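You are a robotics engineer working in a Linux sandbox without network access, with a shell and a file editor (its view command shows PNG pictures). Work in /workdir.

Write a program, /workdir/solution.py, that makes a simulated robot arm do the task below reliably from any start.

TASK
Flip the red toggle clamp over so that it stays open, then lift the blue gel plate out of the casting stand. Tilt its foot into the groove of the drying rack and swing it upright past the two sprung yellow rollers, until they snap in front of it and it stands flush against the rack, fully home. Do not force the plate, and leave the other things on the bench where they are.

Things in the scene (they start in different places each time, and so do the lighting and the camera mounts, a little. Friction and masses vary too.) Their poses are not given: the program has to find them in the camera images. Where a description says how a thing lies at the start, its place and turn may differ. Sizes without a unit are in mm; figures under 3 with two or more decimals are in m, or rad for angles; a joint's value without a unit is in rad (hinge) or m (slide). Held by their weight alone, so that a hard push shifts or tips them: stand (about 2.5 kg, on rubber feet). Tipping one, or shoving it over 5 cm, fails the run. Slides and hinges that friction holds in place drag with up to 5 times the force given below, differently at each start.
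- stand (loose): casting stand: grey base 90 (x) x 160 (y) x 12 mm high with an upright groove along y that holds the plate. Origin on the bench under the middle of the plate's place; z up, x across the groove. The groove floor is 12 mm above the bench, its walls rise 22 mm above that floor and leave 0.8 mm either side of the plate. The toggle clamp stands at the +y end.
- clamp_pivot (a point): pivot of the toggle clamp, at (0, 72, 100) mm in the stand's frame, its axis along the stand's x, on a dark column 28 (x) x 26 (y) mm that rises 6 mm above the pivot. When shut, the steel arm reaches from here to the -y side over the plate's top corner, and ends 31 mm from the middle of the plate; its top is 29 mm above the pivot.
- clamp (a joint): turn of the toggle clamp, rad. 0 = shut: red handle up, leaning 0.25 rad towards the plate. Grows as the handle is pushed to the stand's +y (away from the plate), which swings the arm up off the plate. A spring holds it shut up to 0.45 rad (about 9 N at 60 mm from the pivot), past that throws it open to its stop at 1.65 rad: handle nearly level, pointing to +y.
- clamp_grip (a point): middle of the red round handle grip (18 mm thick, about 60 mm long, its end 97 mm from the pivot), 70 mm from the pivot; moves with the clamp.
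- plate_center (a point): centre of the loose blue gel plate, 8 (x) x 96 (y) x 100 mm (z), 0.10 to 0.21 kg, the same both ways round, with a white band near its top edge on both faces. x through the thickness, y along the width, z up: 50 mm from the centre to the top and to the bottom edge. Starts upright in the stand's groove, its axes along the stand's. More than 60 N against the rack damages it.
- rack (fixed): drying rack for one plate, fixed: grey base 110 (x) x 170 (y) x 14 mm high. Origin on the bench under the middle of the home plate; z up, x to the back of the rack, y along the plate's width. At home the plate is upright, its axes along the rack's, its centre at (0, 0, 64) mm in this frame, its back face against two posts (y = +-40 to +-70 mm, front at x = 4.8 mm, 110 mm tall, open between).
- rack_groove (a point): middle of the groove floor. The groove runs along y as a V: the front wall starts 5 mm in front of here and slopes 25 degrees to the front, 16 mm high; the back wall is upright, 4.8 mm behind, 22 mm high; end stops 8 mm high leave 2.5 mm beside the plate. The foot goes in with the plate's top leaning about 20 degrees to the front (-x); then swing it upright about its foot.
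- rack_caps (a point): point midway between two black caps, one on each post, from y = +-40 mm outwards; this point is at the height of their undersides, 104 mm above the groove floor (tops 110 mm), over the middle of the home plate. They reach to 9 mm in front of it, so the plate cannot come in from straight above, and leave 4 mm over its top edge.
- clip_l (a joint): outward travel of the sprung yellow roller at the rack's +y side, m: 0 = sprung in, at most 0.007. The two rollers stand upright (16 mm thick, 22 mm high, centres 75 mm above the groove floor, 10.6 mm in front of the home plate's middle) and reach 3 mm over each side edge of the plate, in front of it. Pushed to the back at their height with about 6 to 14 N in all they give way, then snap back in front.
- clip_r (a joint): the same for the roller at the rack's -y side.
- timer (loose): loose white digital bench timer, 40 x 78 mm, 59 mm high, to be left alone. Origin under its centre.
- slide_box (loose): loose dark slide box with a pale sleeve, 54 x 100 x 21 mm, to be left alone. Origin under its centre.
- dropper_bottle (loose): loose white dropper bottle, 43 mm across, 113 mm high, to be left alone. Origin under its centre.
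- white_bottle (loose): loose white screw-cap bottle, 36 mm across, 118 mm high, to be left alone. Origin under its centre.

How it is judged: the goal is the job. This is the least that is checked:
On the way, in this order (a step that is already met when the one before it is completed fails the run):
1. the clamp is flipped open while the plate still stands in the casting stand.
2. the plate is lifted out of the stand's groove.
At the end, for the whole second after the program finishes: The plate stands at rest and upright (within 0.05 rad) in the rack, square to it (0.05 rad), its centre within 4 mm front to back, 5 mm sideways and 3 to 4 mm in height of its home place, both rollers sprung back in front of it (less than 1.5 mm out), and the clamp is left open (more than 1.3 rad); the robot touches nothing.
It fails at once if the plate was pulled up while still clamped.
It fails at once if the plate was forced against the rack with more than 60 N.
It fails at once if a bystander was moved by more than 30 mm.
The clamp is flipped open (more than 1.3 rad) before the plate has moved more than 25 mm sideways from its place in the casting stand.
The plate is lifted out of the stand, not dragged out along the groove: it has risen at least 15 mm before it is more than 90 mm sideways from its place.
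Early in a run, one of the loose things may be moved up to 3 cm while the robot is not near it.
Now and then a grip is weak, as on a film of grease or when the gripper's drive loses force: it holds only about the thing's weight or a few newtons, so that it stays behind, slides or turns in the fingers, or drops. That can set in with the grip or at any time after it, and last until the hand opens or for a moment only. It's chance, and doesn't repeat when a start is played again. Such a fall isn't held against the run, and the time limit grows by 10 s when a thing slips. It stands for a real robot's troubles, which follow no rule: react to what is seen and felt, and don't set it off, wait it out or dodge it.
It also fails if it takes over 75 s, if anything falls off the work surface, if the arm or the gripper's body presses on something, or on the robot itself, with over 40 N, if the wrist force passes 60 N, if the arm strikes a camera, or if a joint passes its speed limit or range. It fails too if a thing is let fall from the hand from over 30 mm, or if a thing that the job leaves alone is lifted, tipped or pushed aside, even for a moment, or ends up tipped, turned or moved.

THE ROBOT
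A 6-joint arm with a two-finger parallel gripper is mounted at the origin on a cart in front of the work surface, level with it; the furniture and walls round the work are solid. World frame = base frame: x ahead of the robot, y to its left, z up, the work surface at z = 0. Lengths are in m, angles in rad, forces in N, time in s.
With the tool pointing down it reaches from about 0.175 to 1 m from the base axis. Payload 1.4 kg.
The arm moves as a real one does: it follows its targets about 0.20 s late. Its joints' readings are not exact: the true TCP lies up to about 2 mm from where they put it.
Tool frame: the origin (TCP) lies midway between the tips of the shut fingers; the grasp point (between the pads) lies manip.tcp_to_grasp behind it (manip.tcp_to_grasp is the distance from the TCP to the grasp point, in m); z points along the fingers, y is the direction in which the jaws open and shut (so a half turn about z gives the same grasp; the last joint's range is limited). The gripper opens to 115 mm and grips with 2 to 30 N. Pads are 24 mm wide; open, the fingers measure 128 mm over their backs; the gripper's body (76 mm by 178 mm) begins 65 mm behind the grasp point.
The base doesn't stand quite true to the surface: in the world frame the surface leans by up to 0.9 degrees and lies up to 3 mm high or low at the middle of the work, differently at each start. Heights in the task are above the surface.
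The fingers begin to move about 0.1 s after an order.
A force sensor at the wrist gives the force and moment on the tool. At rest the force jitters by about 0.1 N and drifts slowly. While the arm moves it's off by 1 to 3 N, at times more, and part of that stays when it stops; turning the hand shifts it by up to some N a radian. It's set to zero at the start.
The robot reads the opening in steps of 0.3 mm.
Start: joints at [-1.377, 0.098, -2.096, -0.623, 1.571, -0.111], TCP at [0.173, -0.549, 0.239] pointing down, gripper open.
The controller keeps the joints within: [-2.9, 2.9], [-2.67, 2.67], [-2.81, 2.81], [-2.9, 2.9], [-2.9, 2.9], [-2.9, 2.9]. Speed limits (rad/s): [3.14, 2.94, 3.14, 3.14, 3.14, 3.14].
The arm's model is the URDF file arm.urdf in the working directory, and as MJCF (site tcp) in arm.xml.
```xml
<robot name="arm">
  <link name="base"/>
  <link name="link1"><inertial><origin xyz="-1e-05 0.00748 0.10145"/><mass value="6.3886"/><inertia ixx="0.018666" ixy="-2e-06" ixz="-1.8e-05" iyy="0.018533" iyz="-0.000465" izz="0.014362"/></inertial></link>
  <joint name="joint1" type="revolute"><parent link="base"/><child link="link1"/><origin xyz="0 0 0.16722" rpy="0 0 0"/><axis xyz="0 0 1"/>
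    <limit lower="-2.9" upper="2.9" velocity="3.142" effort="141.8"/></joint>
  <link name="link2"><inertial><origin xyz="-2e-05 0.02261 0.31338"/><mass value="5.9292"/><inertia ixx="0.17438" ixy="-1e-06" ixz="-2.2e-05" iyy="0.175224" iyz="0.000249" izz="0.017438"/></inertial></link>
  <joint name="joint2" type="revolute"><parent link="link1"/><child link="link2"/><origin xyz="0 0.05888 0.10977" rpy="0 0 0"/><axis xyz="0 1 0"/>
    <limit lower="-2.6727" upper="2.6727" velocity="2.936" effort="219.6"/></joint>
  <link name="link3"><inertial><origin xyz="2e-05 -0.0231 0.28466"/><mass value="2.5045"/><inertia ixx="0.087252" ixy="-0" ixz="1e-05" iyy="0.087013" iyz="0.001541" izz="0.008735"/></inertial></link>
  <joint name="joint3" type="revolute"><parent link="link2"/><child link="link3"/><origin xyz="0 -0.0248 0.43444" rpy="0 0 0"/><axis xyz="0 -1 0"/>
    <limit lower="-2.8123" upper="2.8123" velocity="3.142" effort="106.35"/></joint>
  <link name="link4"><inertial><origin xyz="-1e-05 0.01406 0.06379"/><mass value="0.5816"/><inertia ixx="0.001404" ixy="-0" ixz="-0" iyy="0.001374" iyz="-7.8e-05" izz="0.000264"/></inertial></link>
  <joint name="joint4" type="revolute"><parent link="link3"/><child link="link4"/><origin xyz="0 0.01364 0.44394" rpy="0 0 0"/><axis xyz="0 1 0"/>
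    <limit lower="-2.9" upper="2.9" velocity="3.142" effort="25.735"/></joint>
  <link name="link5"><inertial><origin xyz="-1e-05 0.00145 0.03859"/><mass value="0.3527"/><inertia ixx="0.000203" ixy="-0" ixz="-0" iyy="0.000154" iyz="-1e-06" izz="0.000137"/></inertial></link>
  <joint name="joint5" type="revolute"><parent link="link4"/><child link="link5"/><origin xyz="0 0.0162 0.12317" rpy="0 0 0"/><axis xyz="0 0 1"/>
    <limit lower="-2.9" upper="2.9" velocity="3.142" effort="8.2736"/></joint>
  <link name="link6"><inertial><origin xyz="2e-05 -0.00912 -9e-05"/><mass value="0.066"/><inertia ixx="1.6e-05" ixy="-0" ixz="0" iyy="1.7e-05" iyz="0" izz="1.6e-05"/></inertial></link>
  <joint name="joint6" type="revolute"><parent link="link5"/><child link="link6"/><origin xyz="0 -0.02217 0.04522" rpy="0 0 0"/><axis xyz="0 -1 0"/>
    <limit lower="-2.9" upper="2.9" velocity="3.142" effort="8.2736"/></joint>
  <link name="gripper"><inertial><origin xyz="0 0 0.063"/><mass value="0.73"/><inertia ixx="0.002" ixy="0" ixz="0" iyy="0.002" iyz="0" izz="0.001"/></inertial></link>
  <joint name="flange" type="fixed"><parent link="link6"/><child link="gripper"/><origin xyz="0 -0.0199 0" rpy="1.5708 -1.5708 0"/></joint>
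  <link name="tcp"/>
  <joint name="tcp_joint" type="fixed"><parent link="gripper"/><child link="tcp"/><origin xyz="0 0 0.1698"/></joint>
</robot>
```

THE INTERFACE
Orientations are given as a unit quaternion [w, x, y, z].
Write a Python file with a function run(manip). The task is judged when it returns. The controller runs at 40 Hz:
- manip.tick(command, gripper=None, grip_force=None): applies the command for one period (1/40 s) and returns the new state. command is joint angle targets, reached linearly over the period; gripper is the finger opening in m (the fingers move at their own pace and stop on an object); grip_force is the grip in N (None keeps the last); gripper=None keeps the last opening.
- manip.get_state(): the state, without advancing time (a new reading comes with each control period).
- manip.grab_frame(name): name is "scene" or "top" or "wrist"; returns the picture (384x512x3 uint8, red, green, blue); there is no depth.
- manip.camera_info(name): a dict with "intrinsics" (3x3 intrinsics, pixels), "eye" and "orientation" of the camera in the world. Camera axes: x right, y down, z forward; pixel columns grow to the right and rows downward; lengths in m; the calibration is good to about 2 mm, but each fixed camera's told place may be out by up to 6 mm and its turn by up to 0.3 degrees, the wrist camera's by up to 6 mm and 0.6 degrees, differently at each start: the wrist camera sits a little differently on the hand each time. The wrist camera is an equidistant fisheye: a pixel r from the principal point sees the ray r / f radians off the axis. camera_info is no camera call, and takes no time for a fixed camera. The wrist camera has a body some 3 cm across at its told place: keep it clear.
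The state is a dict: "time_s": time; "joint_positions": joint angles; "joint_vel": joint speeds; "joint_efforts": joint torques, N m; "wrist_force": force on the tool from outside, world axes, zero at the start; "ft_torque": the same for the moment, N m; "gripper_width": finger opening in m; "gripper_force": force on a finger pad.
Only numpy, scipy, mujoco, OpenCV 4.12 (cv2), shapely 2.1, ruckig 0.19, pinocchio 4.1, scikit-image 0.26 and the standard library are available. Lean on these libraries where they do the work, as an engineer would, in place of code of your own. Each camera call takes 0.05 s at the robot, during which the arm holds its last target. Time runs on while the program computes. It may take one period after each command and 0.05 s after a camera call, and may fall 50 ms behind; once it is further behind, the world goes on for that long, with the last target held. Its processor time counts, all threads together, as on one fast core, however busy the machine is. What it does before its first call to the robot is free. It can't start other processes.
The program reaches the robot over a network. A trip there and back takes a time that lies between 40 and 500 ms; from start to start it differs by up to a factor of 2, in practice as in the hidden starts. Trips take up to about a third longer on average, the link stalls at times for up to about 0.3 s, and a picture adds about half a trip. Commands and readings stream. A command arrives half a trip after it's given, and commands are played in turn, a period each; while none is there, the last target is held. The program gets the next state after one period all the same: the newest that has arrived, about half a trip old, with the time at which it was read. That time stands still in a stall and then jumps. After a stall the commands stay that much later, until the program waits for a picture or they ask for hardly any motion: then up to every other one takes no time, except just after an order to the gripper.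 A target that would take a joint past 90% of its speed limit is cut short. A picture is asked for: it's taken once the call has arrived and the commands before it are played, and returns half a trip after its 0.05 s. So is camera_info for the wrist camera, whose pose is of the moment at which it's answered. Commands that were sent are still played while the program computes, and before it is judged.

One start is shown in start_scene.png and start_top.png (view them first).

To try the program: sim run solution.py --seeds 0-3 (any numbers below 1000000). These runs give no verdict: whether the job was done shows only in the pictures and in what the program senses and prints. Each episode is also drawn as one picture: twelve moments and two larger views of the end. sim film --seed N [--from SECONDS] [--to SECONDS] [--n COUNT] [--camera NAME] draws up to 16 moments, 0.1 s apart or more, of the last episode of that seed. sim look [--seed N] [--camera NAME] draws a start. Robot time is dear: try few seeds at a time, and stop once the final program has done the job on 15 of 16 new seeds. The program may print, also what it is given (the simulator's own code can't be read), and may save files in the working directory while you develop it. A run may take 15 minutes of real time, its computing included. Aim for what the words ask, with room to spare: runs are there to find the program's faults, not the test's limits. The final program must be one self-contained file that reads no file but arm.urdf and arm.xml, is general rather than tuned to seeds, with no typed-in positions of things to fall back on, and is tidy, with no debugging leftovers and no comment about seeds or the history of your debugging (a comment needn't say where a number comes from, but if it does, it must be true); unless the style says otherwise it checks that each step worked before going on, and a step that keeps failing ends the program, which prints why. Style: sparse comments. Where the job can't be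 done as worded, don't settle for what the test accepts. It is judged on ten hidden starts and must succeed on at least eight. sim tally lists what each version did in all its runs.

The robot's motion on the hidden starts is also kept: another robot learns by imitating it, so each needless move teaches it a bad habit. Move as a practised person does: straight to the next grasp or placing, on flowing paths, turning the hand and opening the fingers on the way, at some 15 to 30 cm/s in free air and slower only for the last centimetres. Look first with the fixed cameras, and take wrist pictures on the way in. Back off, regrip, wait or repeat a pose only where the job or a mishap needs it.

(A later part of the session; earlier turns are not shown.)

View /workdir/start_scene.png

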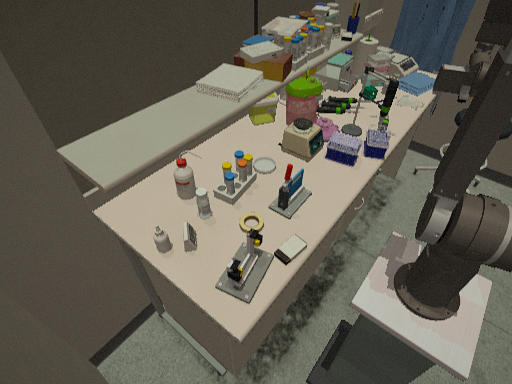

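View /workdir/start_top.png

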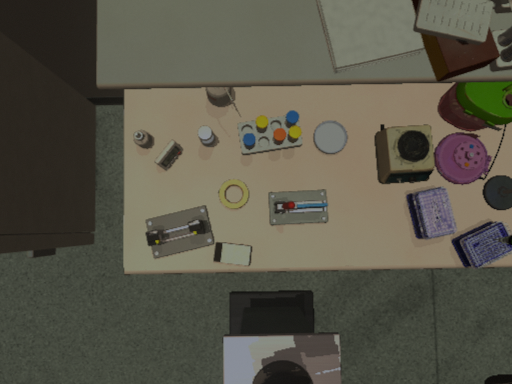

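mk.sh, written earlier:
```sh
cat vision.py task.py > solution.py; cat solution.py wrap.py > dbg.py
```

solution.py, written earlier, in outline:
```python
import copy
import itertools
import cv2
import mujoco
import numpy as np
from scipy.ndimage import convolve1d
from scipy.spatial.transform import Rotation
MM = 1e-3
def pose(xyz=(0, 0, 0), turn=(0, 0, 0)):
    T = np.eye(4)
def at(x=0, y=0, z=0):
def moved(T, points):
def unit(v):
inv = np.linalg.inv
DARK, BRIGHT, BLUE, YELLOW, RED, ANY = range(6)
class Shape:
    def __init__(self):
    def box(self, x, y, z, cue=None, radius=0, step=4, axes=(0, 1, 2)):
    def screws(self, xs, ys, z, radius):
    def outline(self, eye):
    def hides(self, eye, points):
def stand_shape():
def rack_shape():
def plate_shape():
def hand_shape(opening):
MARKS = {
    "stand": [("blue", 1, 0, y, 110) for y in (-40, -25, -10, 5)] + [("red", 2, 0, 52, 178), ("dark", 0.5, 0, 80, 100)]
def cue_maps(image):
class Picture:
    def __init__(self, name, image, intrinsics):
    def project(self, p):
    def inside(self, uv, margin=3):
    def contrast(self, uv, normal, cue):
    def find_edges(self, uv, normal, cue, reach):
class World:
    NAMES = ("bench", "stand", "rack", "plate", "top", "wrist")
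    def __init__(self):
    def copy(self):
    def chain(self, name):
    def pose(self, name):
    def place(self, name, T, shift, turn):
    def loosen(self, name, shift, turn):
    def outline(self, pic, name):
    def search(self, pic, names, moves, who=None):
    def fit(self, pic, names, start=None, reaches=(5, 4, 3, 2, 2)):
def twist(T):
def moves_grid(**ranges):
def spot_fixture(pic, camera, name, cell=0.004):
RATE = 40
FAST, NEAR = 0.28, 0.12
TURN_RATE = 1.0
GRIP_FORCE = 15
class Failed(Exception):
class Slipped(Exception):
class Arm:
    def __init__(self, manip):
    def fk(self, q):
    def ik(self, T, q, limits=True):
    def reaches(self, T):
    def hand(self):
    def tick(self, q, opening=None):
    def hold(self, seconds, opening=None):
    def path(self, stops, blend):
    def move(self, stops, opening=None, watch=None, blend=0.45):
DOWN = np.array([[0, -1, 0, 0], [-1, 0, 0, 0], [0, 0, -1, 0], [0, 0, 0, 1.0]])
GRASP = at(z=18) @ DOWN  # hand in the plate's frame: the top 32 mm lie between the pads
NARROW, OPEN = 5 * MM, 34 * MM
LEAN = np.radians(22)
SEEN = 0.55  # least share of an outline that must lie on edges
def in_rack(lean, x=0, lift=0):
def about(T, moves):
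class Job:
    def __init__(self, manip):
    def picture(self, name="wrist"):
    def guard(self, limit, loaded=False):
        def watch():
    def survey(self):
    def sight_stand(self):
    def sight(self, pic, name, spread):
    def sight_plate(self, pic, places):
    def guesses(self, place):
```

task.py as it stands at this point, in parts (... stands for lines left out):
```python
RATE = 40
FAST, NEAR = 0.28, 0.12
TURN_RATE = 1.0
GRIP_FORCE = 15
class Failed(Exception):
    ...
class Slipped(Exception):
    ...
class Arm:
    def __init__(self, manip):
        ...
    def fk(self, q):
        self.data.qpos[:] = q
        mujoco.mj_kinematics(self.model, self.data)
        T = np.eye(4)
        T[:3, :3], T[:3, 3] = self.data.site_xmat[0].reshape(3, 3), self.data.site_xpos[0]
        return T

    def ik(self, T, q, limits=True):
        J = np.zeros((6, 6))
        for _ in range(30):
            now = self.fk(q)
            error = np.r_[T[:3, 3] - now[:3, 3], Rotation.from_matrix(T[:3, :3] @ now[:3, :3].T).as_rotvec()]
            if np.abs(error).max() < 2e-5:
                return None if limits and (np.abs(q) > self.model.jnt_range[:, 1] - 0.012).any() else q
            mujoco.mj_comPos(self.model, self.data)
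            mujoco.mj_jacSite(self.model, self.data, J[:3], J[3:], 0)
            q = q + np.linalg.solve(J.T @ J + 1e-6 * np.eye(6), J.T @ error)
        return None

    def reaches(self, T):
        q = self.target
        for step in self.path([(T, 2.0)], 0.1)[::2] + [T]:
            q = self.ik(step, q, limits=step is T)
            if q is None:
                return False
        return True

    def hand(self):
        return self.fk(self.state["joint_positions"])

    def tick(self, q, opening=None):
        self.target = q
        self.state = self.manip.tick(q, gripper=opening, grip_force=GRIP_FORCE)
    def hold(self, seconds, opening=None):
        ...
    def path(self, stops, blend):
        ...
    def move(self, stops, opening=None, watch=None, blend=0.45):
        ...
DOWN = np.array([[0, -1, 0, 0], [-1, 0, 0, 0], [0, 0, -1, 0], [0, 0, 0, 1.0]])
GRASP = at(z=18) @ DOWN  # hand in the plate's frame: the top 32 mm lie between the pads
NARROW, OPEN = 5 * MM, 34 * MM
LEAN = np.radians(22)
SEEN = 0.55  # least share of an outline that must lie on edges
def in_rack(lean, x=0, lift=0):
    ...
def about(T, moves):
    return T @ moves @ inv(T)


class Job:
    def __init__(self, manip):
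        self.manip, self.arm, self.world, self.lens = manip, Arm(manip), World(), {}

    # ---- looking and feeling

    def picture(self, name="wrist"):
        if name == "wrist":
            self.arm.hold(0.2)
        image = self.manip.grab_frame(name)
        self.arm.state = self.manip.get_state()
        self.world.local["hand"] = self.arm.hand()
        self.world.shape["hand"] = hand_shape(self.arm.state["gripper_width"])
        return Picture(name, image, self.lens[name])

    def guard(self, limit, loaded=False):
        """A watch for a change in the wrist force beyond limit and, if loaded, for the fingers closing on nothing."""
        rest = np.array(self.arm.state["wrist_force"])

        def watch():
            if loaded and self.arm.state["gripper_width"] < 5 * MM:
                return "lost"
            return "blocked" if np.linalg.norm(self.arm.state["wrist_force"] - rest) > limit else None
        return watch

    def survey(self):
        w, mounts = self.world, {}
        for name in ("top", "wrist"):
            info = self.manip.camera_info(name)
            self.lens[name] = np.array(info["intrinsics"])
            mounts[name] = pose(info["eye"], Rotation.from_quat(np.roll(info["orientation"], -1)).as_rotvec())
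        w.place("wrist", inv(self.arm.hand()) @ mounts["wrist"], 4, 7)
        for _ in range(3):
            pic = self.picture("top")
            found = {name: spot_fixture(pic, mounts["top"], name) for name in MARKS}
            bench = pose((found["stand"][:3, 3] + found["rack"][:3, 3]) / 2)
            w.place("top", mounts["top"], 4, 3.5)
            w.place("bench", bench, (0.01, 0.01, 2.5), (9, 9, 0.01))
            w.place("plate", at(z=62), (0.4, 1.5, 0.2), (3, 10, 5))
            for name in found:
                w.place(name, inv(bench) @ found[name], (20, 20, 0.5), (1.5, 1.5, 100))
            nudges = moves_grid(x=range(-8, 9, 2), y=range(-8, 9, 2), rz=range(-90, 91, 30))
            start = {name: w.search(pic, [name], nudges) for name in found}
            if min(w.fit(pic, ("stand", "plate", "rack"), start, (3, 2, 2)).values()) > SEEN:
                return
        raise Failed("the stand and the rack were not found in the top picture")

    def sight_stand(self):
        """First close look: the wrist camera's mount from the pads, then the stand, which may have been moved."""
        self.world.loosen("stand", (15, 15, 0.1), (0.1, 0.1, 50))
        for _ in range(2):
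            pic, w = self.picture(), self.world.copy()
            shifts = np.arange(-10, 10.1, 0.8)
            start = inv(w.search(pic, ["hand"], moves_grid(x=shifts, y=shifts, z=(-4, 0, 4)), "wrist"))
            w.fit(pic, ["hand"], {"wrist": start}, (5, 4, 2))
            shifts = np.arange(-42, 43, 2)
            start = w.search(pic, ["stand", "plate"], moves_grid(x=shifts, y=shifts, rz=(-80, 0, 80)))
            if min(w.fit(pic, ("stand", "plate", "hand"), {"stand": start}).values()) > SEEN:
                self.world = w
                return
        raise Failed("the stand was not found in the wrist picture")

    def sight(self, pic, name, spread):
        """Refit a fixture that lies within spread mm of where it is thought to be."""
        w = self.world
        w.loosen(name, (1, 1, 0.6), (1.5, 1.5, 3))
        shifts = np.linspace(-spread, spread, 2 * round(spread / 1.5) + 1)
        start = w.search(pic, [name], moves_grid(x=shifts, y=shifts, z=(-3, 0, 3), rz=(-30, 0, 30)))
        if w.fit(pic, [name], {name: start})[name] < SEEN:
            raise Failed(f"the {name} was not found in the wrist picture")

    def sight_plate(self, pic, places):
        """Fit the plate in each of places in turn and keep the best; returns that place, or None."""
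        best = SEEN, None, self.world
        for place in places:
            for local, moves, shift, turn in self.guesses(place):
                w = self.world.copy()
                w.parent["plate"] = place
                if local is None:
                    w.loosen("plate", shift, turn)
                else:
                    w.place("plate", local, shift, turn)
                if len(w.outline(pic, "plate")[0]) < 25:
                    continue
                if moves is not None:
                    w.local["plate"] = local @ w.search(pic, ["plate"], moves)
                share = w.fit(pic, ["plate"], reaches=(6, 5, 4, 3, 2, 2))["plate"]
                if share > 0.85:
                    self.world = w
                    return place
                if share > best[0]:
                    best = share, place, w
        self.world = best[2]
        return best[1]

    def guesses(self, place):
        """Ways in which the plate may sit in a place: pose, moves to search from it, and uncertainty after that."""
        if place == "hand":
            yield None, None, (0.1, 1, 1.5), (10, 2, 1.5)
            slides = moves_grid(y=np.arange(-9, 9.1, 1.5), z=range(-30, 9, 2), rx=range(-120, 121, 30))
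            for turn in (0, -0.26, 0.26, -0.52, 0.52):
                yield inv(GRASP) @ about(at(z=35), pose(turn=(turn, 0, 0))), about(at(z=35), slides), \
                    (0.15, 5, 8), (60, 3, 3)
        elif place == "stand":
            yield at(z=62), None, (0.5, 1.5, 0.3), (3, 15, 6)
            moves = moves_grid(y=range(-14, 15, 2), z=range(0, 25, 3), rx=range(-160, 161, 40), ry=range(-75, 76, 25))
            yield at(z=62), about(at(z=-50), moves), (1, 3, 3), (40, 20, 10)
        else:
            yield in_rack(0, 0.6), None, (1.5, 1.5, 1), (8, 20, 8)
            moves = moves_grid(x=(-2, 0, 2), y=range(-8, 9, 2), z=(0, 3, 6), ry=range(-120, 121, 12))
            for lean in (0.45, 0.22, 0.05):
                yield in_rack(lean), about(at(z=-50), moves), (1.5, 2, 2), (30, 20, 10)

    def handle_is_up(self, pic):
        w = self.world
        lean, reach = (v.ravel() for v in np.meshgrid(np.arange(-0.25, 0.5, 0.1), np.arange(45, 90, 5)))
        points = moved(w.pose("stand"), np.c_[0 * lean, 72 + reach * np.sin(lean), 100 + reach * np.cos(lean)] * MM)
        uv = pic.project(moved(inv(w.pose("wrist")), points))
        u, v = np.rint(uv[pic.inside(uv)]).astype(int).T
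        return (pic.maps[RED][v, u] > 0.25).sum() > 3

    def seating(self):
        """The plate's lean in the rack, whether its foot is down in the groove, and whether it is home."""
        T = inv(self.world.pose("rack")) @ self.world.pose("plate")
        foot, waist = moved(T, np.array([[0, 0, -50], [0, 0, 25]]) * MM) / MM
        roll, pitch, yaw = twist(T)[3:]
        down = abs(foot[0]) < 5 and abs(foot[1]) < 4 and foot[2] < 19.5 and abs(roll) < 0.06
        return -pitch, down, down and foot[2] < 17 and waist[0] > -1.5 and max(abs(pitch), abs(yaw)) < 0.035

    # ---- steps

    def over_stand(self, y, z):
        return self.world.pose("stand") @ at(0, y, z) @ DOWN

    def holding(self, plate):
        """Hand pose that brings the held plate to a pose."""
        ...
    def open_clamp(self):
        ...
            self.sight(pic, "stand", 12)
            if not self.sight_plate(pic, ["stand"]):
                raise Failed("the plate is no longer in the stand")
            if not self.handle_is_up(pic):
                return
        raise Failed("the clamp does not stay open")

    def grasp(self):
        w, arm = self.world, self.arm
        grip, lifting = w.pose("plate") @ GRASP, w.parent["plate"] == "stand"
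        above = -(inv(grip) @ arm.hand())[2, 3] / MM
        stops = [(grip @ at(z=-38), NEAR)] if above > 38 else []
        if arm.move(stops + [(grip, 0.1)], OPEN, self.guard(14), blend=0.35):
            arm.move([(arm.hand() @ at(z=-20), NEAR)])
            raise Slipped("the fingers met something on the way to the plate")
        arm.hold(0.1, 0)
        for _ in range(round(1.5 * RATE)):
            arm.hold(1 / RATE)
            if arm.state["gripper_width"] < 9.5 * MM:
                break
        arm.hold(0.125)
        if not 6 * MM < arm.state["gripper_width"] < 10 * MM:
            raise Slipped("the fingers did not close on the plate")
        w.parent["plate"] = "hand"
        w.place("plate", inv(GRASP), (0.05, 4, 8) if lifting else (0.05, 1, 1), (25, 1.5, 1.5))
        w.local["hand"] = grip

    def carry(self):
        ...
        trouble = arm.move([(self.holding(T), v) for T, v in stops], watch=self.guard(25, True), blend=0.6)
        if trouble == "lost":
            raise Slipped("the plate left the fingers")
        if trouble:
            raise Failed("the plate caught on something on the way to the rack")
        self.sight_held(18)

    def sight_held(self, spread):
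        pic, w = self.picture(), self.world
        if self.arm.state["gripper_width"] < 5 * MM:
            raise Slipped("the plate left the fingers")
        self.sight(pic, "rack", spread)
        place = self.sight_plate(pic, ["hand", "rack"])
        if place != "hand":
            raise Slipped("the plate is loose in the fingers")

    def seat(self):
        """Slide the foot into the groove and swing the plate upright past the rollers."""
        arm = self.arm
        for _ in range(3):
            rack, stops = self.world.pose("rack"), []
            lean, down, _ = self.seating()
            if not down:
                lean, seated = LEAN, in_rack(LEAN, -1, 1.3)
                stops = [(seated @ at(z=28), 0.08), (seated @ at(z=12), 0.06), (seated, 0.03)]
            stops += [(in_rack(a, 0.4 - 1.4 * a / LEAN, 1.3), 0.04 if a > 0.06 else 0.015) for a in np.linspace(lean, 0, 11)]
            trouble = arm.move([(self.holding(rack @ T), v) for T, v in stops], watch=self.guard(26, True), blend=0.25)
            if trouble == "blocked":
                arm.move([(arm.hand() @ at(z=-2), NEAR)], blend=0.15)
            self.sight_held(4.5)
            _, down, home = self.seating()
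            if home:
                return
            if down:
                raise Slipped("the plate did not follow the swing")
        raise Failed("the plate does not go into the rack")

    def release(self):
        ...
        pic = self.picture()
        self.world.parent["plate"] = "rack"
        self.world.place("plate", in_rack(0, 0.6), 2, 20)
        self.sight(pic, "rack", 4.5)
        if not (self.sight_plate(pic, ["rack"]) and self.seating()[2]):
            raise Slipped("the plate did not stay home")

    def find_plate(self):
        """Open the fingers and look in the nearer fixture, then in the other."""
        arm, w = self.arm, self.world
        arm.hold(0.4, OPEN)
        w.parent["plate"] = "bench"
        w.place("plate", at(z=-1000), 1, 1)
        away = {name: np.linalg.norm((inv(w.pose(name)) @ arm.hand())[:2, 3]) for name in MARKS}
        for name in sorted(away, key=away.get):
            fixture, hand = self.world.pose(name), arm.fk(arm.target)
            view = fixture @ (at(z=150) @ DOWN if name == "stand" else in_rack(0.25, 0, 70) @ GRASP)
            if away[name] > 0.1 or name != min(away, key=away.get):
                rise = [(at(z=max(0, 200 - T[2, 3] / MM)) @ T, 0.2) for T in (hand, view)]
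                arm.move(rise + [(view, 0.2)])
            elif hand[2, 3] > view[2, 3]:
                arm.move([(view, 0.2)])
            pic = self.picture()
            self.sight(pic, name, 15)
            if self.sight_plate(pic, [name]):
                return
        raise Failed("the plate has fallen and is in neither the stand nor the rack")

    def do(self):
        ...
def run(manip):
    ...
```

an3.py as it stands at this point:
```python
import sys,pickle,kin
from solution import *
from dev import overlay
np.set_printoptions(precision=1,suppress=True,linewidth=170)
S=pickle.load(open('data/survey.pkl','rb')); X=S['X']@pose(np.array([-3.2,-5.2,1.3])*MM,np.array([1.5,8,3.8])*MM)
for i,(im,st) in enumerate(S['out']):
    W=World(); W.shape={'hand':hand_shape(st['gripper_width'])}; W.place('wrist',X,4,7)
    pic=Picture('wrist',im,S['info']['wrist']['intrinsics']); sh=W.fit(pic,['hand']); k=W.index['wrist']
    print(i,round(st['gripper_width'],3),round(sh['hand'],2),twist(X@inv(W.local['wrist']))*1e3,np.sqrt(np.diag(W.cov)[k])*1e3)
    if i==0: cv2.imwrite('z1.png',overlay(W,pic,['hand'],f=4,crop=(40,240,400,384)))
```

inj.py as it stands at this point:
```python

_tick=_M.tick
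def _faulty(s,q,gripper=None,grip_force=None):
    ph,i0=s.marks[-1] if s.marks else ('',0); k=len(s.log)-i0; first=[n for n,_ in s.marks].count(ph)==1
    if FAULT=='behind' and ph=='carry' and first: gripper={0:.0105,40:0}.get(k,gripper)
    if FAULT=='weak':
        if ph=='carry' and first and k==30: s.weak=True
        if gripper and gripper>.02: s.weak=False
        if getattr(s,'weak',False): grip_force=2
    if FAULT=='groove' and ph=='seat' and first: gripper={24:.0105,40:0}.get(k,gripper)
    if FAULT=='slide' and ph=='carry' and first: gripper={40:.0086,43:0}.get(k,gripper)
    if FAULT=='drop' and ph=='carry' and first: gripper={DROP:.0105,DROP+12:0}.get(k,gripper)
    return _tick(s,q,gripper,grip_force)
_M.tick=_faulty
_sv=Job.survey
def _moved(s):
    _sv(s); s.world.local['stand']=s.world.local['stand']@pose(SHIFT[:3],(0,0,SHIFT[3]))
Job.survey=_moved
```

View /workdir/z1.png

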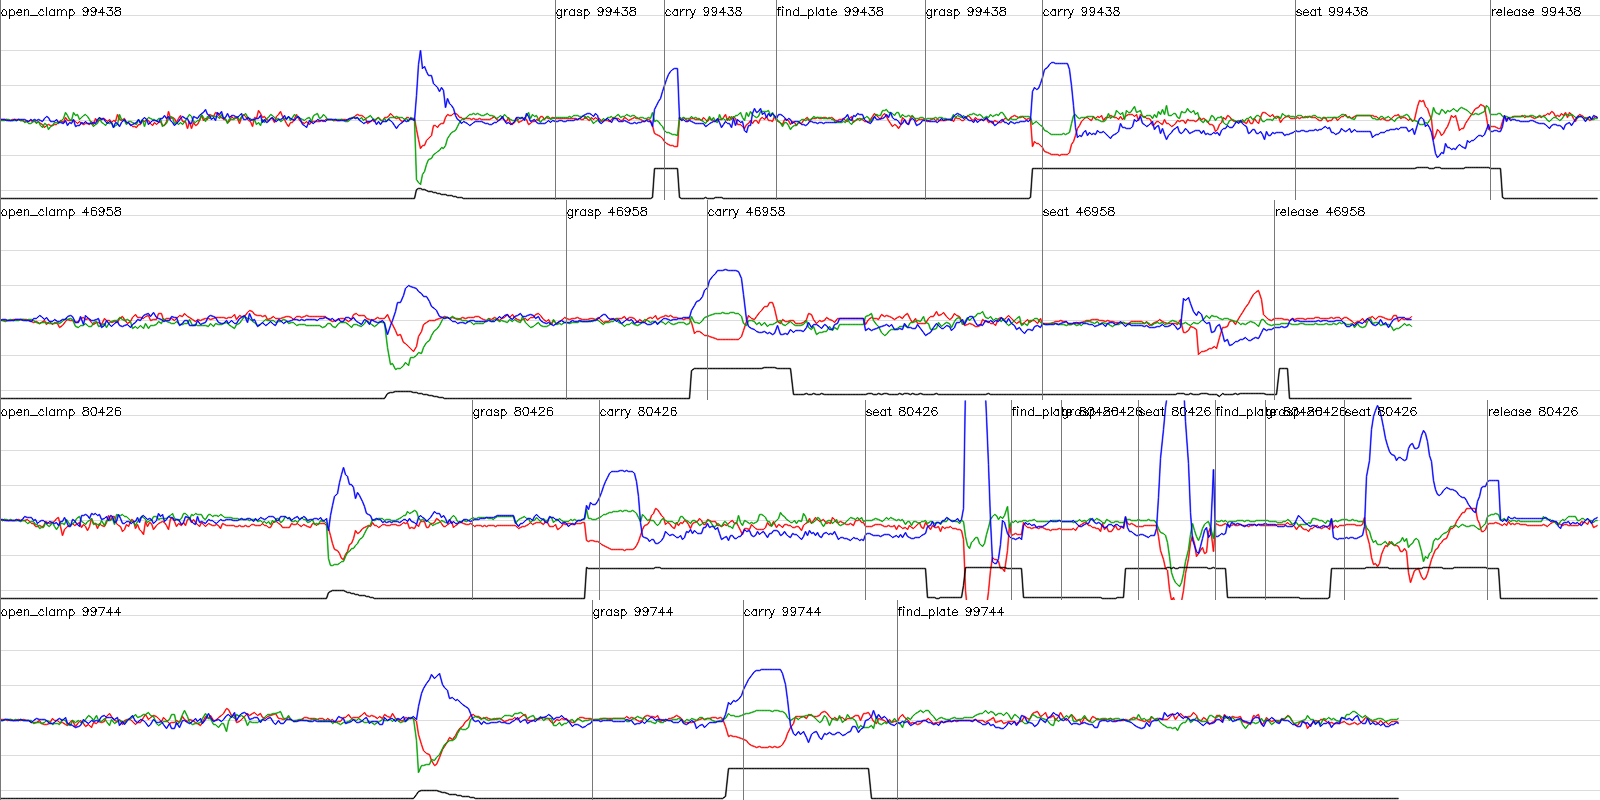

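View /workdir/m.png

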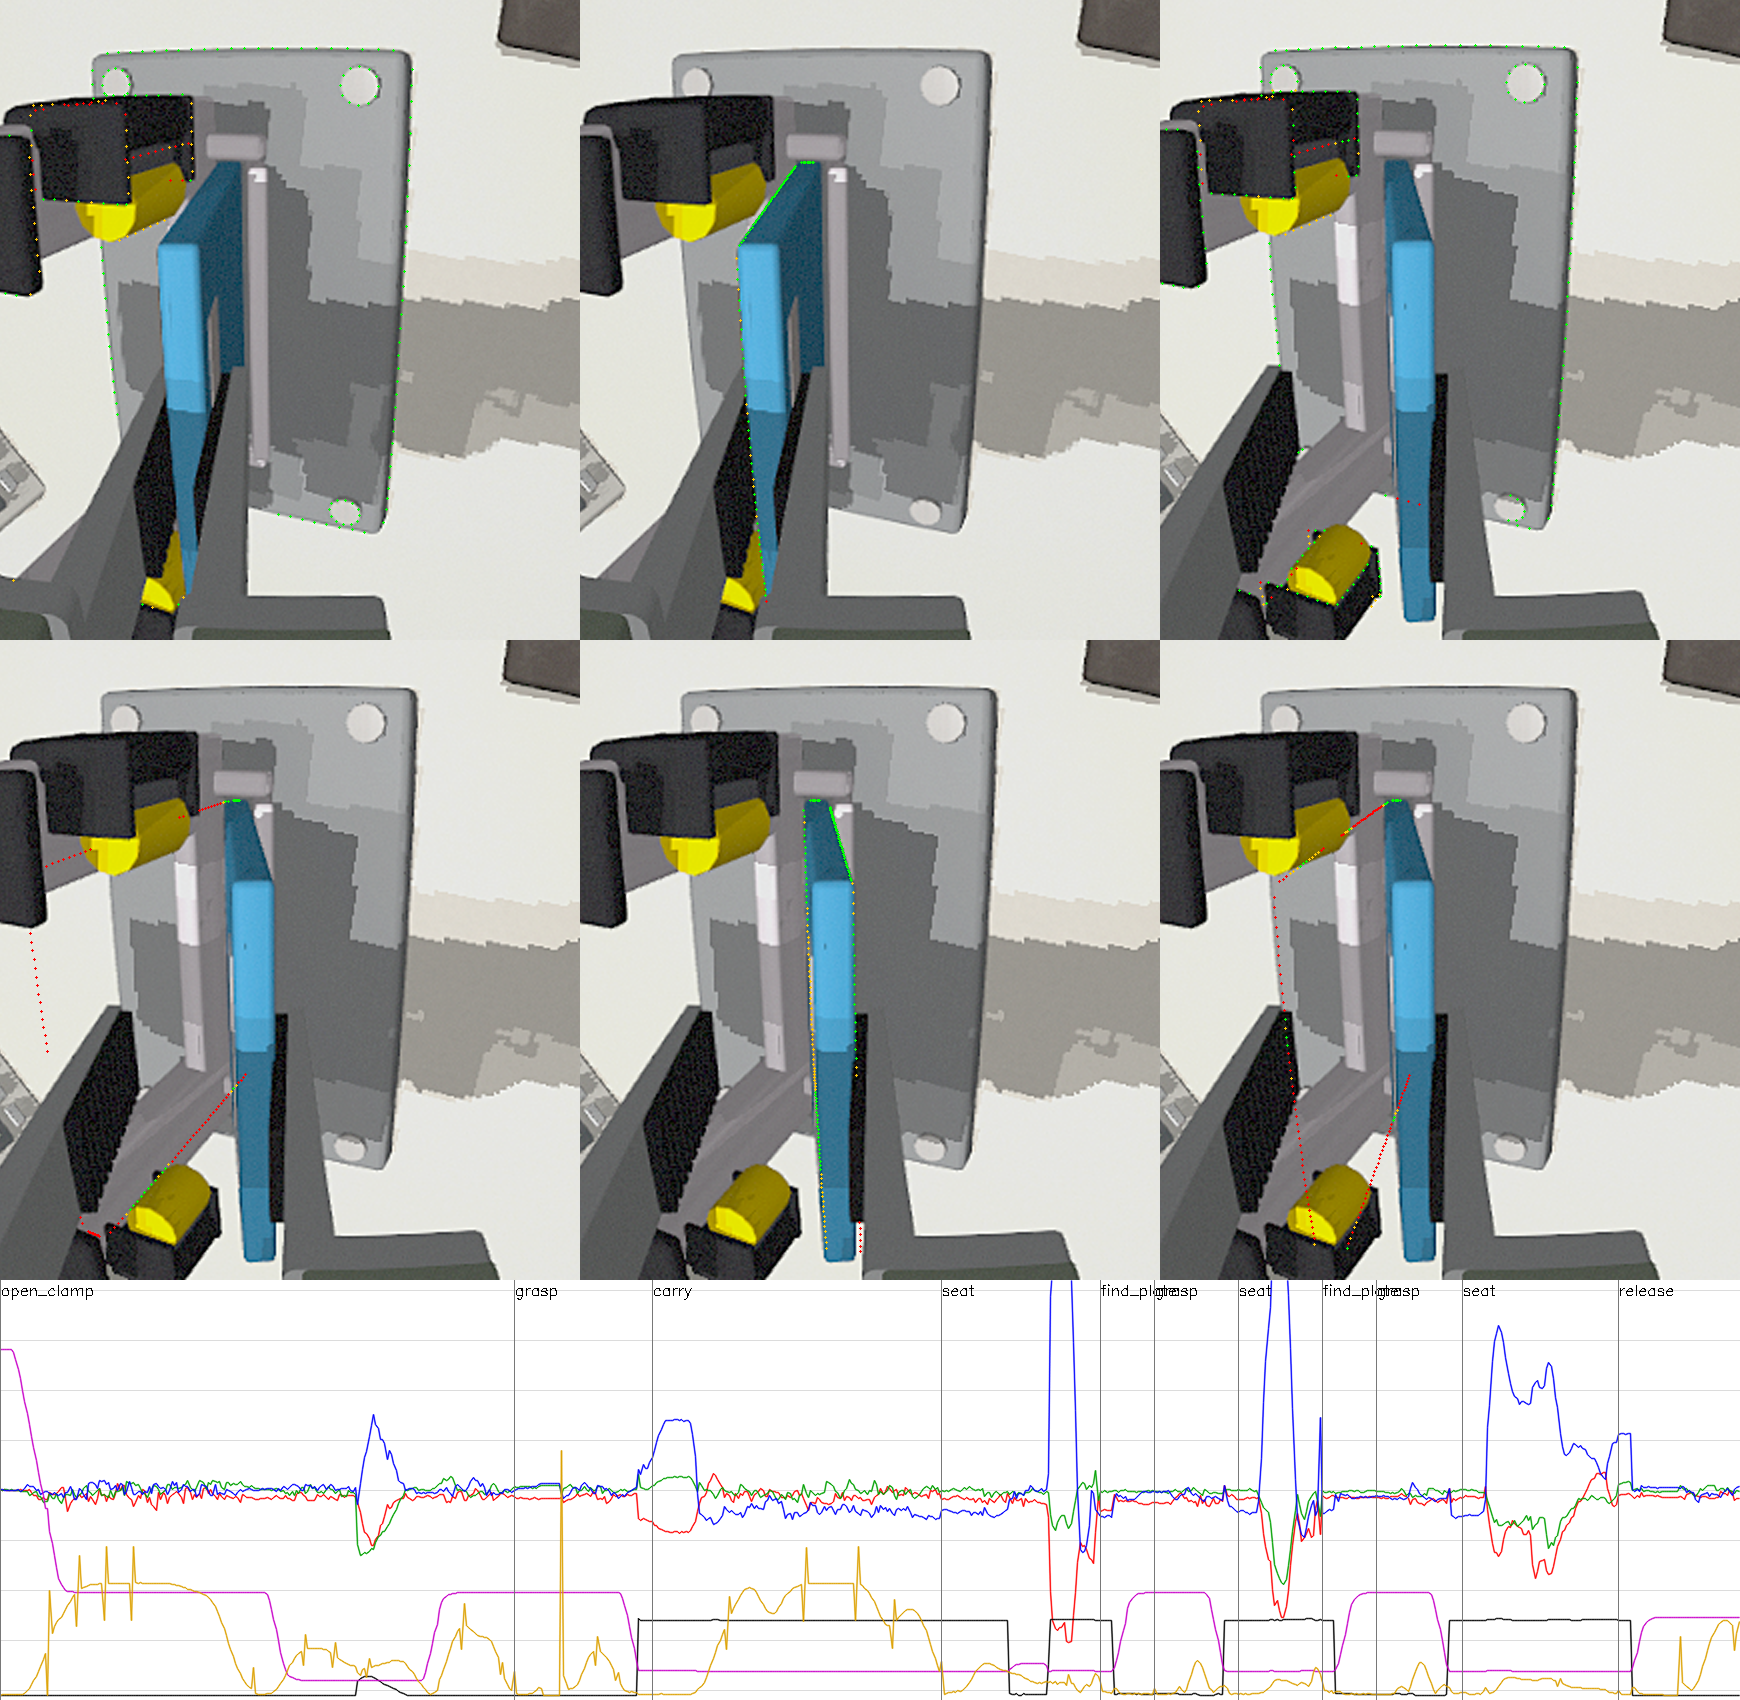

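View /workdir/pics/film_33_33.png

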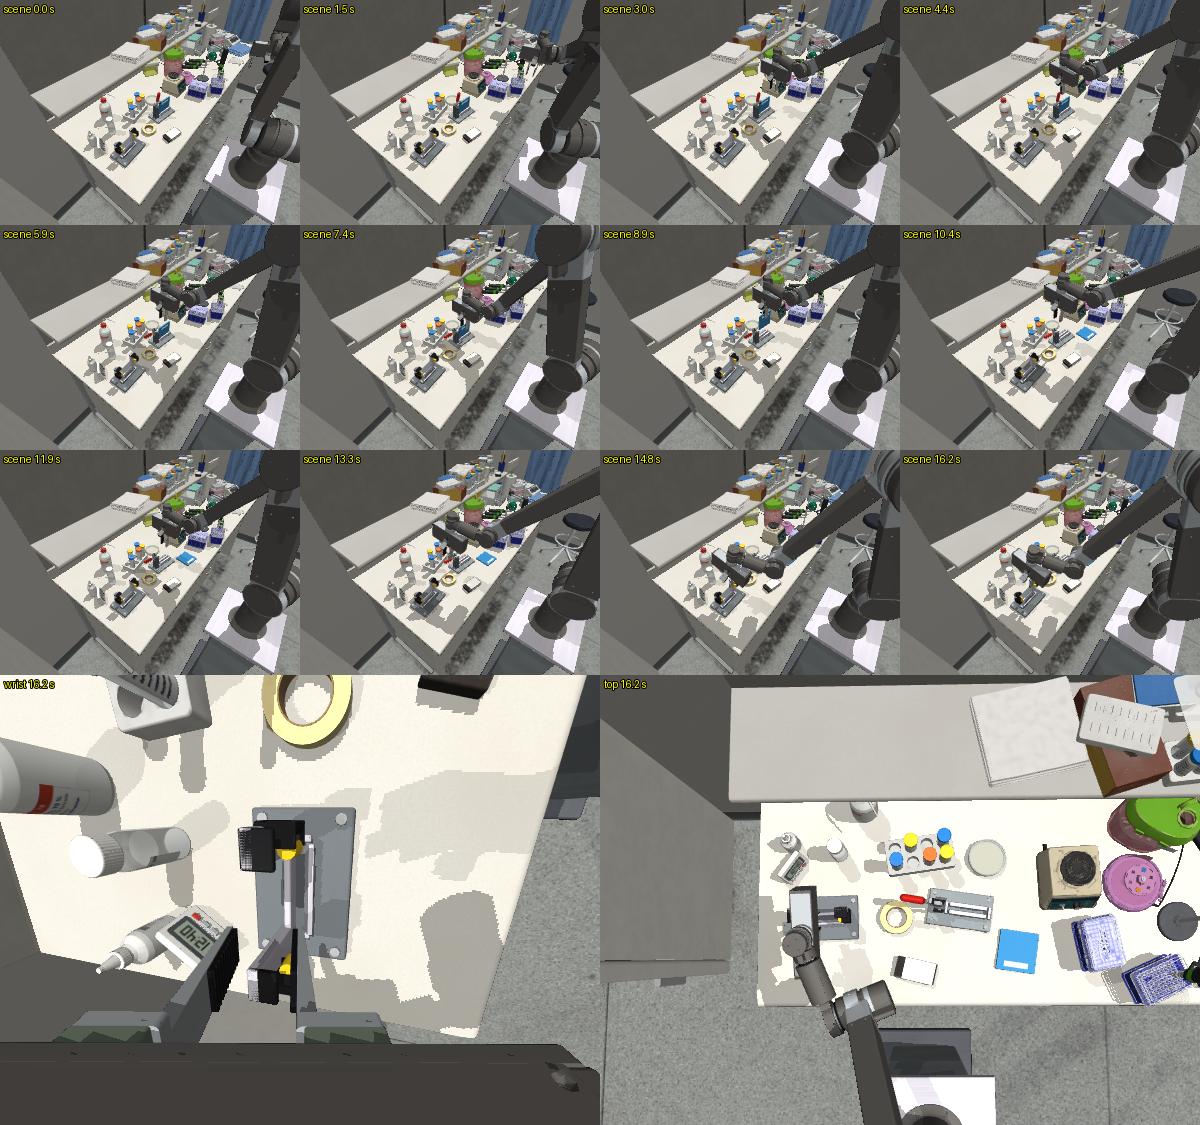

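```bash
cd /workdir; python - <<'E'
s=open('task.py').read()
def rep(a,b):
    global s
    assert s.count(a)==1,a
    s=s.replace(a,b)
def between(a,b,new):
    global s
    i=s.index(a); j=s.index(b,i); s=s[:i]+new+s[j:]
between("    def ik(self","    def hand(self",'''    def ik(self, T, q):
        """The joint angles near q that give pose T, or None if there are none within the limits."""
        J = np.zeros((6, 6))
        for _ in range(40):
            now = self.fk(q)
            error = np.r_[T[:3, 3] - now[:3, 3], twist(T @ inv(now))[3:]]
            if np.abs(error).max() < 2e-5:
                return q if (np.abs(q) < self.model.jnt_range[:, 1] - 0.012).all() else None
            mujoco.mj_comPos(self.model, self.data)
            mujoco.mj_jacSite(self.model, self.data, J[:3], J[3:], 0)
            step = np.linalg.solve(J.T @ J + 1e-6 * np.eye(6), J.T @ error)
            q = q + step / max(1, np.abs(step).max() / 0.3)
        return None

''')
rep('self.world.loosen("stand", (15, 15, 0.1), (0.1, 0.1, 50))','self.world.loosen("stand", (50, 50, 0.1), (0.1, 0.1, 150))')
rep('''            shifts = np.arange(-42, 43, 2)
            start = w.search(pic, ["stand", "plate"], moves_grid(x=shifts, y=shifts, rz=(-80, 0, 80)))
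            if min(w.fit(pic, ("stand", "plate", "hand"), {"stand": start}).values()) > SEEN:
''','''            for shifts, turns in ((range(-42, 43, 2), (-90, 0, 90)), (range(-7, 8), range(-80, 81, 20))):
                w.local["stand"] = w.local["stand"] @ w.search(pic, ["stand", "plate"], moves_grid(x=shifts, y=shifts, rz=turns))
            if min(w.fit(pic, ("stand", "plate", "hand")).values()) > SEEN:
''')
between('            moves = moves_grid(x=(-2, 0, 2), y=range(-8, 9, 2)',"    def seating",'''            moves = moves_grid(x=(-1.5, 0, 1.5), y=range(-4, 5, 2), ry=range(-96, 97, 8))
            for lean in (0.57, 0.4, 0.23, 0.06):
                yield in_rack(lean), about(at(z=-50), moves), (1.5, 2, 0.6), (10, 20, 10)
            moves = moves_grid(y=range(-10, 11, 2), rx=range(-90, 91, 45), ry=range(-150, 151, 10))
            yield in_rack(0.5, 0, 4), about(at(z=-50), moves), (2, 3, 3), (40, 30, 20)

    def handle_is_up(self, pic):
        """Whether the red grip shows at any turn from which the spring would shut the clamp."""
        T = inv(self.world.pose("wrist")) @ self.world.pose("stand") @ at(0, 72, 100)
        grip = np.outer(np.arange(45, 90, 3) * MM, (0, 0, 1))
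        for lean in np.arange(-0.25, 0.3, 0.1):
            uv = pic.project(moved(T @ pose(turn=(-lean, 0, 0)), grip))
            u, v = np.rint(uv[pic.inside(uv)]).astype(int).T
            if len(u) > 3 and np.mean(pic.maps[RED][v, u] > 0.3) > 0.7:
                return True
        return False

''')
between("    def grasp(self)","    def sight_held",'''    def reachable_lean(self, plate_at, leans):
        """The first of leans at which the arm can hold the plate at plate_at(lean) in the rack's frame."""
        for lean in leans:
            hand = self.holding(self.world.pose("rack") @ plate_at(lean))
            if self.arm.ik(at(x=-3) @ hand, self.arm.target) is not None:
                break
        return lean

    def grasp(self):
        w, arm = self.world, self.arm
        plate, in_stand = w.pose("plate"), w.parent["plate"] == "stand"
        grip = plate @ GRASP
        stops = [(grip @ at(z=-38), NEAR)] if (inv(grip) @ arm.hand())[2, 3] < -38 * MM else []
        if arm.move(stops + [(grip, 0.1)], OPEN, self.guard(14), blend=0.35):
            arm.move([(arm.hand() @ at(z=-20), NEAR)])
            raise Slipped("the fingers met something on the way to the plate")
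        arm.hold(0.1, 0)
        for _ in range(RATE):
            arm.hold(1 / RATE)
            if 6 * MM < arm.state["gripper_width"] < 9.5 * MM and arm.state["gripper_force"] > GRIP_FORCE / 2:
                break
        else:
            raise Slipped("the fingers have no firm hold on the plate")
        arm.hold(0.075)
        w.local["hand"], w.parent["plate"] = grip, "hand"
        short = (inv(grip) @ arm.hand())[2, 3] / MM
        w.place("plate", inv(GRASP) @ at(z=short), (0.05, 4, 8) if in_stand else (0.05, 1, 1.5), (25, 1.5, 1.5))

    def carry(self):
        """Lift the plate out of the stand and bring it, leaning, to just in front of and above the rack's groove."""
        w, arm = self.world, self.arm
        start, rack = w.pose("plate"), w.pose("rack")
        lean = self.reachable_lean(lambda a: in_rack(a, -28, 42), np.linspace(LEAN, 0.14, 7))
        stops = [(start @ at(z=25), NEAR), (start @ at(z=157), FAST),
                 (rack @ in_rack(0.7 * lean, -40, 150), FAST), (rack @ in_rack(lean, -28, 42), 0.22)]
        trouble = arm.move([(self.holding(T), v) for T, v in stops], watch=self.guard(20, True), blend=0.6)
        if trouble == "lost":
            raise Slipped("the plate left the fingers")
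        if trouble:
            arm.move([(arm.hand() @ at(z=-15), NEAR)], blend=0.2)
            if self.nearest_fixture() != "rack":
                raise Failed("the plate caught on something on the way out of the stand")
        self.sight_held(18)

''')
rep('''                lean, seated = LEAN, in_rack(LEAN, -1, 1.3)
''','''                lean = self.reachable_lean(lambda a: in_rack(a, -1, 1.3) @ at(z=28), np.linspace(LEAN, 0.28, 5))
                seated = in_rack(lean, -1, 1.3)
''')
rep('''            stops += [(in_rack(a, 0.4 - 1.4 * a / LEAN, 1.3), 0.04 if a > 0.06 else 0.015) for a in np.linspace(lean, 0, 11)]
''','''            for a in np.linspace(lean, 0, 11):
                stops.append((in_rack(a, 0.4 - 1.4 * min(a / LEAN, 1), 1.3), 0.04 if a > 0.06 else 0.015))
''')
between("    def find_plate","    def do(",'''    def find_plate(self):
        """Open the fingers and look for the plate in the fixture below."""
        arm, w, name = self.arm, self.world, self.nearest_fixture()
        w.parent["plate"] = "bench"
        w.place("plate", at(z=-1000), 1, 1)
        view = w.pose(name) @ (at(z=150) @ DOWN if name == "stand" else in_rack(0.25, 0, 70) @ GRASP)
        if arm.fk(arm.target)[2, 3] > view[2, 3]:
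            arm.move([(view @ at(z=-30), 0.2), (view, NEAR)], OPEN)
        else:
            arm.hold(0.3, OPEN)
        pic = self.picture()
        self.sight(pic, name, 18)
        if not self.sight_plate(pic, [name]):
            raise Failed(f"the plate has fallen and does not stand in the {name}")

''')
rep('''    # ---- steps
''','''    def nearest_fixture(self):
        return min(MARKS, key=lambda name: np.linalg.norm((inv(self.world.pose(name)) @ self.arm.hand())[:2, 3]))

    # ---- steps
''')
open('task.py','w').write(s)
E
sh mk.sh; cat > t3.py <<'E'
from solution import *
import pickle,kin,glob
np.set_printoptions(precision=2,suppress=True,linewidth=190)
class Mn:
    def get_state(s): return {'joint_positions':np.array([-1.377, 0.098, -2.096, -0.623, 1.571, -0.111]),'wrist_force':np.zeros(3),'gripper_width':.008,'gripper_force':15}
    def tick(s,q,**k): s.Q.append(q); return dict(s.get_state(),joint_positions=q)
# shut handle must be recognised
S=pickle.load(open('data/survey.pkl','rb')); J=Job(Mn()); w=J.world
w.local['wrist']=S['X']@pose(np.array([-3.2,-5.2,1.3])*MM,np.array([1.5,8,3.8])*MM); w.local['stand']=pose((.4727,.1615,.003),(.0094,-.0027,-.295))
im,st=S['out'][3]; w.local['hand']=kin.fk(st['joint_positions']); print('shut ->',J.handle_is_up(Picture('wrist',im,S['info']['wrist']['intrinsics'])))
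a=[];b=[]
for f in glob.glob('data/r*.pkl'):
    F=[x for x in pickle.load(open(f,'rb'))['fits'] if x[4][0]=='stand' and x[0]=='wrist']
    for x,l in zip(F[:2],(a,b)):
        w.local,w.parent=dict(x[6]),x[7]; l.append(J.handle_is_up(Picture('wrist',x[1],np.array([[x[2],0,x[3][0]],[0,x[2],x[3][1]]]))))
print('first look (shut)',sum(a),len(a),'second look (open)',sum(b),len(b))
# kinematic sweep of the whole motion
for rx in (.41,.42,.43,.56):
  row=[]
  for ry,sy in ((-.22,.13),(-.08,.27),(-.02,.33),(.12,-.24),(.3,0.)):
   for yaw in (-.33,.33):
    m=Mn(); m.Q=[]; J=Job(m); w=J.world; w.local['stand']=pose((.41,sy,0),(0,0,-yaw)); w.local['rack']=pose((rx,ry,0),(0,0,yaw)); w.local['plate']=at(z=62)
    def held(sp,J=J): J.world.local['hand']=J.arm.hand()
    J.sight_stand=lambda:0; J.picture=lambda:0; J.sight=lambda *a:0; J.sight_plate=lambda *a:'stand'; J.handle_is_up=lambda p:False; J.sight_held=held
    try:
        J.open_clamp(); J.grasp(); J.carry(); J.seat(); J.release(); Q=np.array(m.Q); row.append(f'{Q[:,2].min():.2f}/{Q[:,5].max():.1f}/{np.abs(np.diff(Q,axis=0)).max()*40:.1f}')
    except (Failed,Slipped) as e: row.append(str(e)[:12])
  print(rx,*row)
E
python t3.py
```

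```text
shut -> True
first look (shut) 20 31 second look (open) 0 31
0.41 -2.75/1.6/1.7 -2.65/2.2/1.3 -2.79/1.8/1.6 -2.79/2.5/1.5 -2.79/1.9/1.5 -2.79/2.5/1.4 -2.77/2.2/1.7 -2.79/1.4/1.5 -2.60/2.6/1.3 -2.63/1.9/1.4
0.42 -2.73/1.6/1.6 -2.63/2.2/1.3 -2.79/1.8/1.8 -2.78/2.5/1.5 -2.79/1.9/1.6 -2.79/2.5/1.5 -2.75/2.2/1.6 -2.78/1.4/1.6 -2.60/2.6/1.3 -2.61/1.9/1.4
0.43 -2.71/1.6/1.6 -2.62/2.2/1.3 -2.77/1.8/1.6 -2.78/2.5/1.6 -2.78/1.9/1.6 -2.78/2.5/1.5 -2.73/2.2/1.6 -2.78/1.4/1.7 -2.60/2.6/1.3 -2.60/1.9/1.4
0.56 -2.55/1.6/1.1 -2.62/2.2/1.1 -2.58/1.8/1.2 -2.67/2.5/1.1 -2.61/1.9/1.2 -2.68/2.5/1.2 -2.52/2.1/1.1 -2.49/1.4/1.2 -2.60/2.4/1.2 -2.60/1.9/1.1
```

```bash
cd /workdir; cat >> inj.py <<'E'
_gr=Job.grasp
def _skew(s):
    if FAULT=='skew' and not hasattr(s,'skewed'):
        s.skewed=1; s.world.local['plate']=s.world.local['plate']@about(at(z=35),pose((0,.004,.015),(.17,0,0)))
    _gr(s)
Job.grasp=_skew
E
t(){ (cat dbg.py; echo "FAULT='$1'; SHIFT=($3); DROP=${4:-60}"; cat inj.py) > fault.py; sim run fault.py --seeds $2; }
t groove 32 0,-.03,0,0; t skew 34 .03,0,0,.1; sed -i 's/{24:.0105,40:0}/{16:.012,75:0}/' inj.py; t groove 35 0,.03,0,0
```

```text
seed 32: ran (19.63 s, 0.8 s of it while the program computed)
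  peaks (forces smoothed over 0.04 s; joint_speed as a share of its limit): {'wrist_N': 30.96, 'joint_speed': 0.38}
  printed:
    the plate did not follow the swing
    done: the plate is home in the rack
    0.0 fit stand=0.99 plate=0.86 rack=0.74 dstand[  1.1   1.    2.5 -22.5] drack[-4.3  0.9  3.3 30.2] [array([ 529.2, -107.1,  -97.5]), array([483.7, 224.6, 105.2])]
    0.0 >open_clamp
    3.1 fit hand=1.00
    3.1 fit stand=0.99 plate=1.00 hand=1.00 dstand[ 0.4  0.8 -1.3 -3.8]
    6.2 fit stand=1.00 dstand[-0.4 -0.8  0.3  2.4]
    6.2 fit plate=1.00
    6.2 >grasp
    7.9 >carry
    11.1 fit rack=0.87 drack[  2.7  -8.4  -1.7 -11. ]
    11.1 fit plate=0.98 inhand[-0.   0.2 -2.1 -1.3 -0.1 -0.5]
    11.1 >seat
    13.1 fit rack=0.79 drack[-0.8 -0.1 -0.  -1.3]
    13.1 fit plate=0.99 inhand[-0.1 -1.2 -4.8 -0.6 -0.3 -1.3]
    13.1 >find_plate
    13.8 fit rack=0.76 drack[-0.9 -0.2 -0.5  0.6]
    13.8 fit plate=0.23
    13.8 fit plate=0.92
    13.8 >grasp
    15.0 >seat
    16.5 fit rack=0.78 drack[-0.2  0.  -0.1  1. ]
    16.5 fit plate=0.92 inhand[ 0.   0.  -0.2  0.6 -2.3 -0. ]
    16.5 >release
    18.1 fit rack=0.89 drack[-0.5 -0.1 -0.5 -1. ]
    18.1 fit plate=0.98
    min grip 0.0
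    tag 80426
seed 32 drawn, picture: /workdir/pics/film_34_32.png
1 run
seed 34: ran (18.51 s, 0.6 s of it while the program computed)
  peaks (forces smoothed over 0.04 s; joint_speed as a share of its limit): {'wrist_N': 12.58, 'joint_speed': 0.41}
  printed:
    done: the plate is home in the rack
    0.0 fit stand=0.99 plate=0.59 rack=0.74 dstand[-2.   0.3  1.9 11.5] drack[ 1.1  0.6  2.3 14.1] [array([454. , 308.1,  86.5]), array([497. , -43.2, 239.1])]
    0.0 >open_clamp
    4.3 fit hand=0.97
    4.3 fit stand=1.00 plate=1.00 hand=0.97 dstand[ 0.   1.  -3.1  5.7]
    7.7 fit stand=1.00 dstand[-0.5 -0.4  0.1 -0.4]
    7.7 fit plate=1.00
    7.7 >grasp
    9.2 >carry
    12.4 fit rack=0.80 drack[11.6  4.3 -1.4 -5.6]
    12.4 fit plate=0.47 inhand[ -0.    2.6 -14.9 -19.4   0.3   0.9]
    12.4 fit plate=0.98 inhand[   0.   -12.8  -16.1 -162.1   -1.    -1.1]
    12.4 >seat
    15.2 fit rack=0.83 drack[-1.1  0.5 -1.1  1.3]
    15.2 fit plate=0.93 inhand[  -0.   -12.8  -15.8 -163.5    1.1   -0.4]
    15.2 >release
    17.0 fit rack=0.82 drack[-0.2 -0.  -0.6 -0.9]
    17.0 fit plate=0.99
    min grip 14.9
    tag 20272
seed 34 drawn, picture: /workdir/pics/film_35_34.png
1 run
seed 35: ran (19.27 s, 0.68 s of it while the program computed)
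  peaks (forces smoothed over 0.04 s; joint_speed as a share of its limit): {'wrist_N': 32.81, 'joint_speed': 0.48}
  printed:
    done: the plate is home in the rack
    0.0 fit stand=0.99 plate=0.82 rack=0.70 dstand[  0.1   2.7   2.  -29. ] drack[ 0.7 -4.5  4.3 18.1] [array([483.3, -89.4, 271. ]), array([493.7, 275.7, 243.1])]
    0.0 >open_clamp
    3.3 fit hand=1.00
    3.3 fit stand=0.99 plate=0.99 hand=1.00 dstand[ 0.4  0.7 -2.4  9.6]
    6.2 fit stand=1.00 dstand[ 0.6 -0.6  0.2  2.8]
    6.2 fit plate=1.00
    6.2 >grasp
    7.8 >carry
    11.0 fit rack=0.76 drack[ 0.2  1.3 -0.6 -3. ]
    11.0 fit plate=1.00 inhand[ 0.   0.8 -1.6 -3.4 -1.4 -0.6]
    11.0 >seat
    13.6 fit rack=0.81 drack[-0.4 -0.1 -0.3  0.8]
    13.6 fit plate=0.16 inhand[-0.   2.3 -1.6 -9.3 -1.9 -0.7]
    13.6 fit plate=0.99 inhand[ 0.1  4.1 15.9 31.4 -1.8  1. ]
    16.0 fit rack=0.85 drack[-0.8 -0.1 -0.6  0.8]
    16.0 fit plate=0.95 inhand[ 0.   4.1 16.  33.8 -0.8  0.8]
    16.0 >release
    17.7 fit rack=0.88 drack[-0.9  0.1 -0.7  0. ]
    17.7 fit plate=1.00
    min grip 0.0
    tag 54424
seed 35 drawn, picture: /workdir/pics/film_36_35.png
1 run
```

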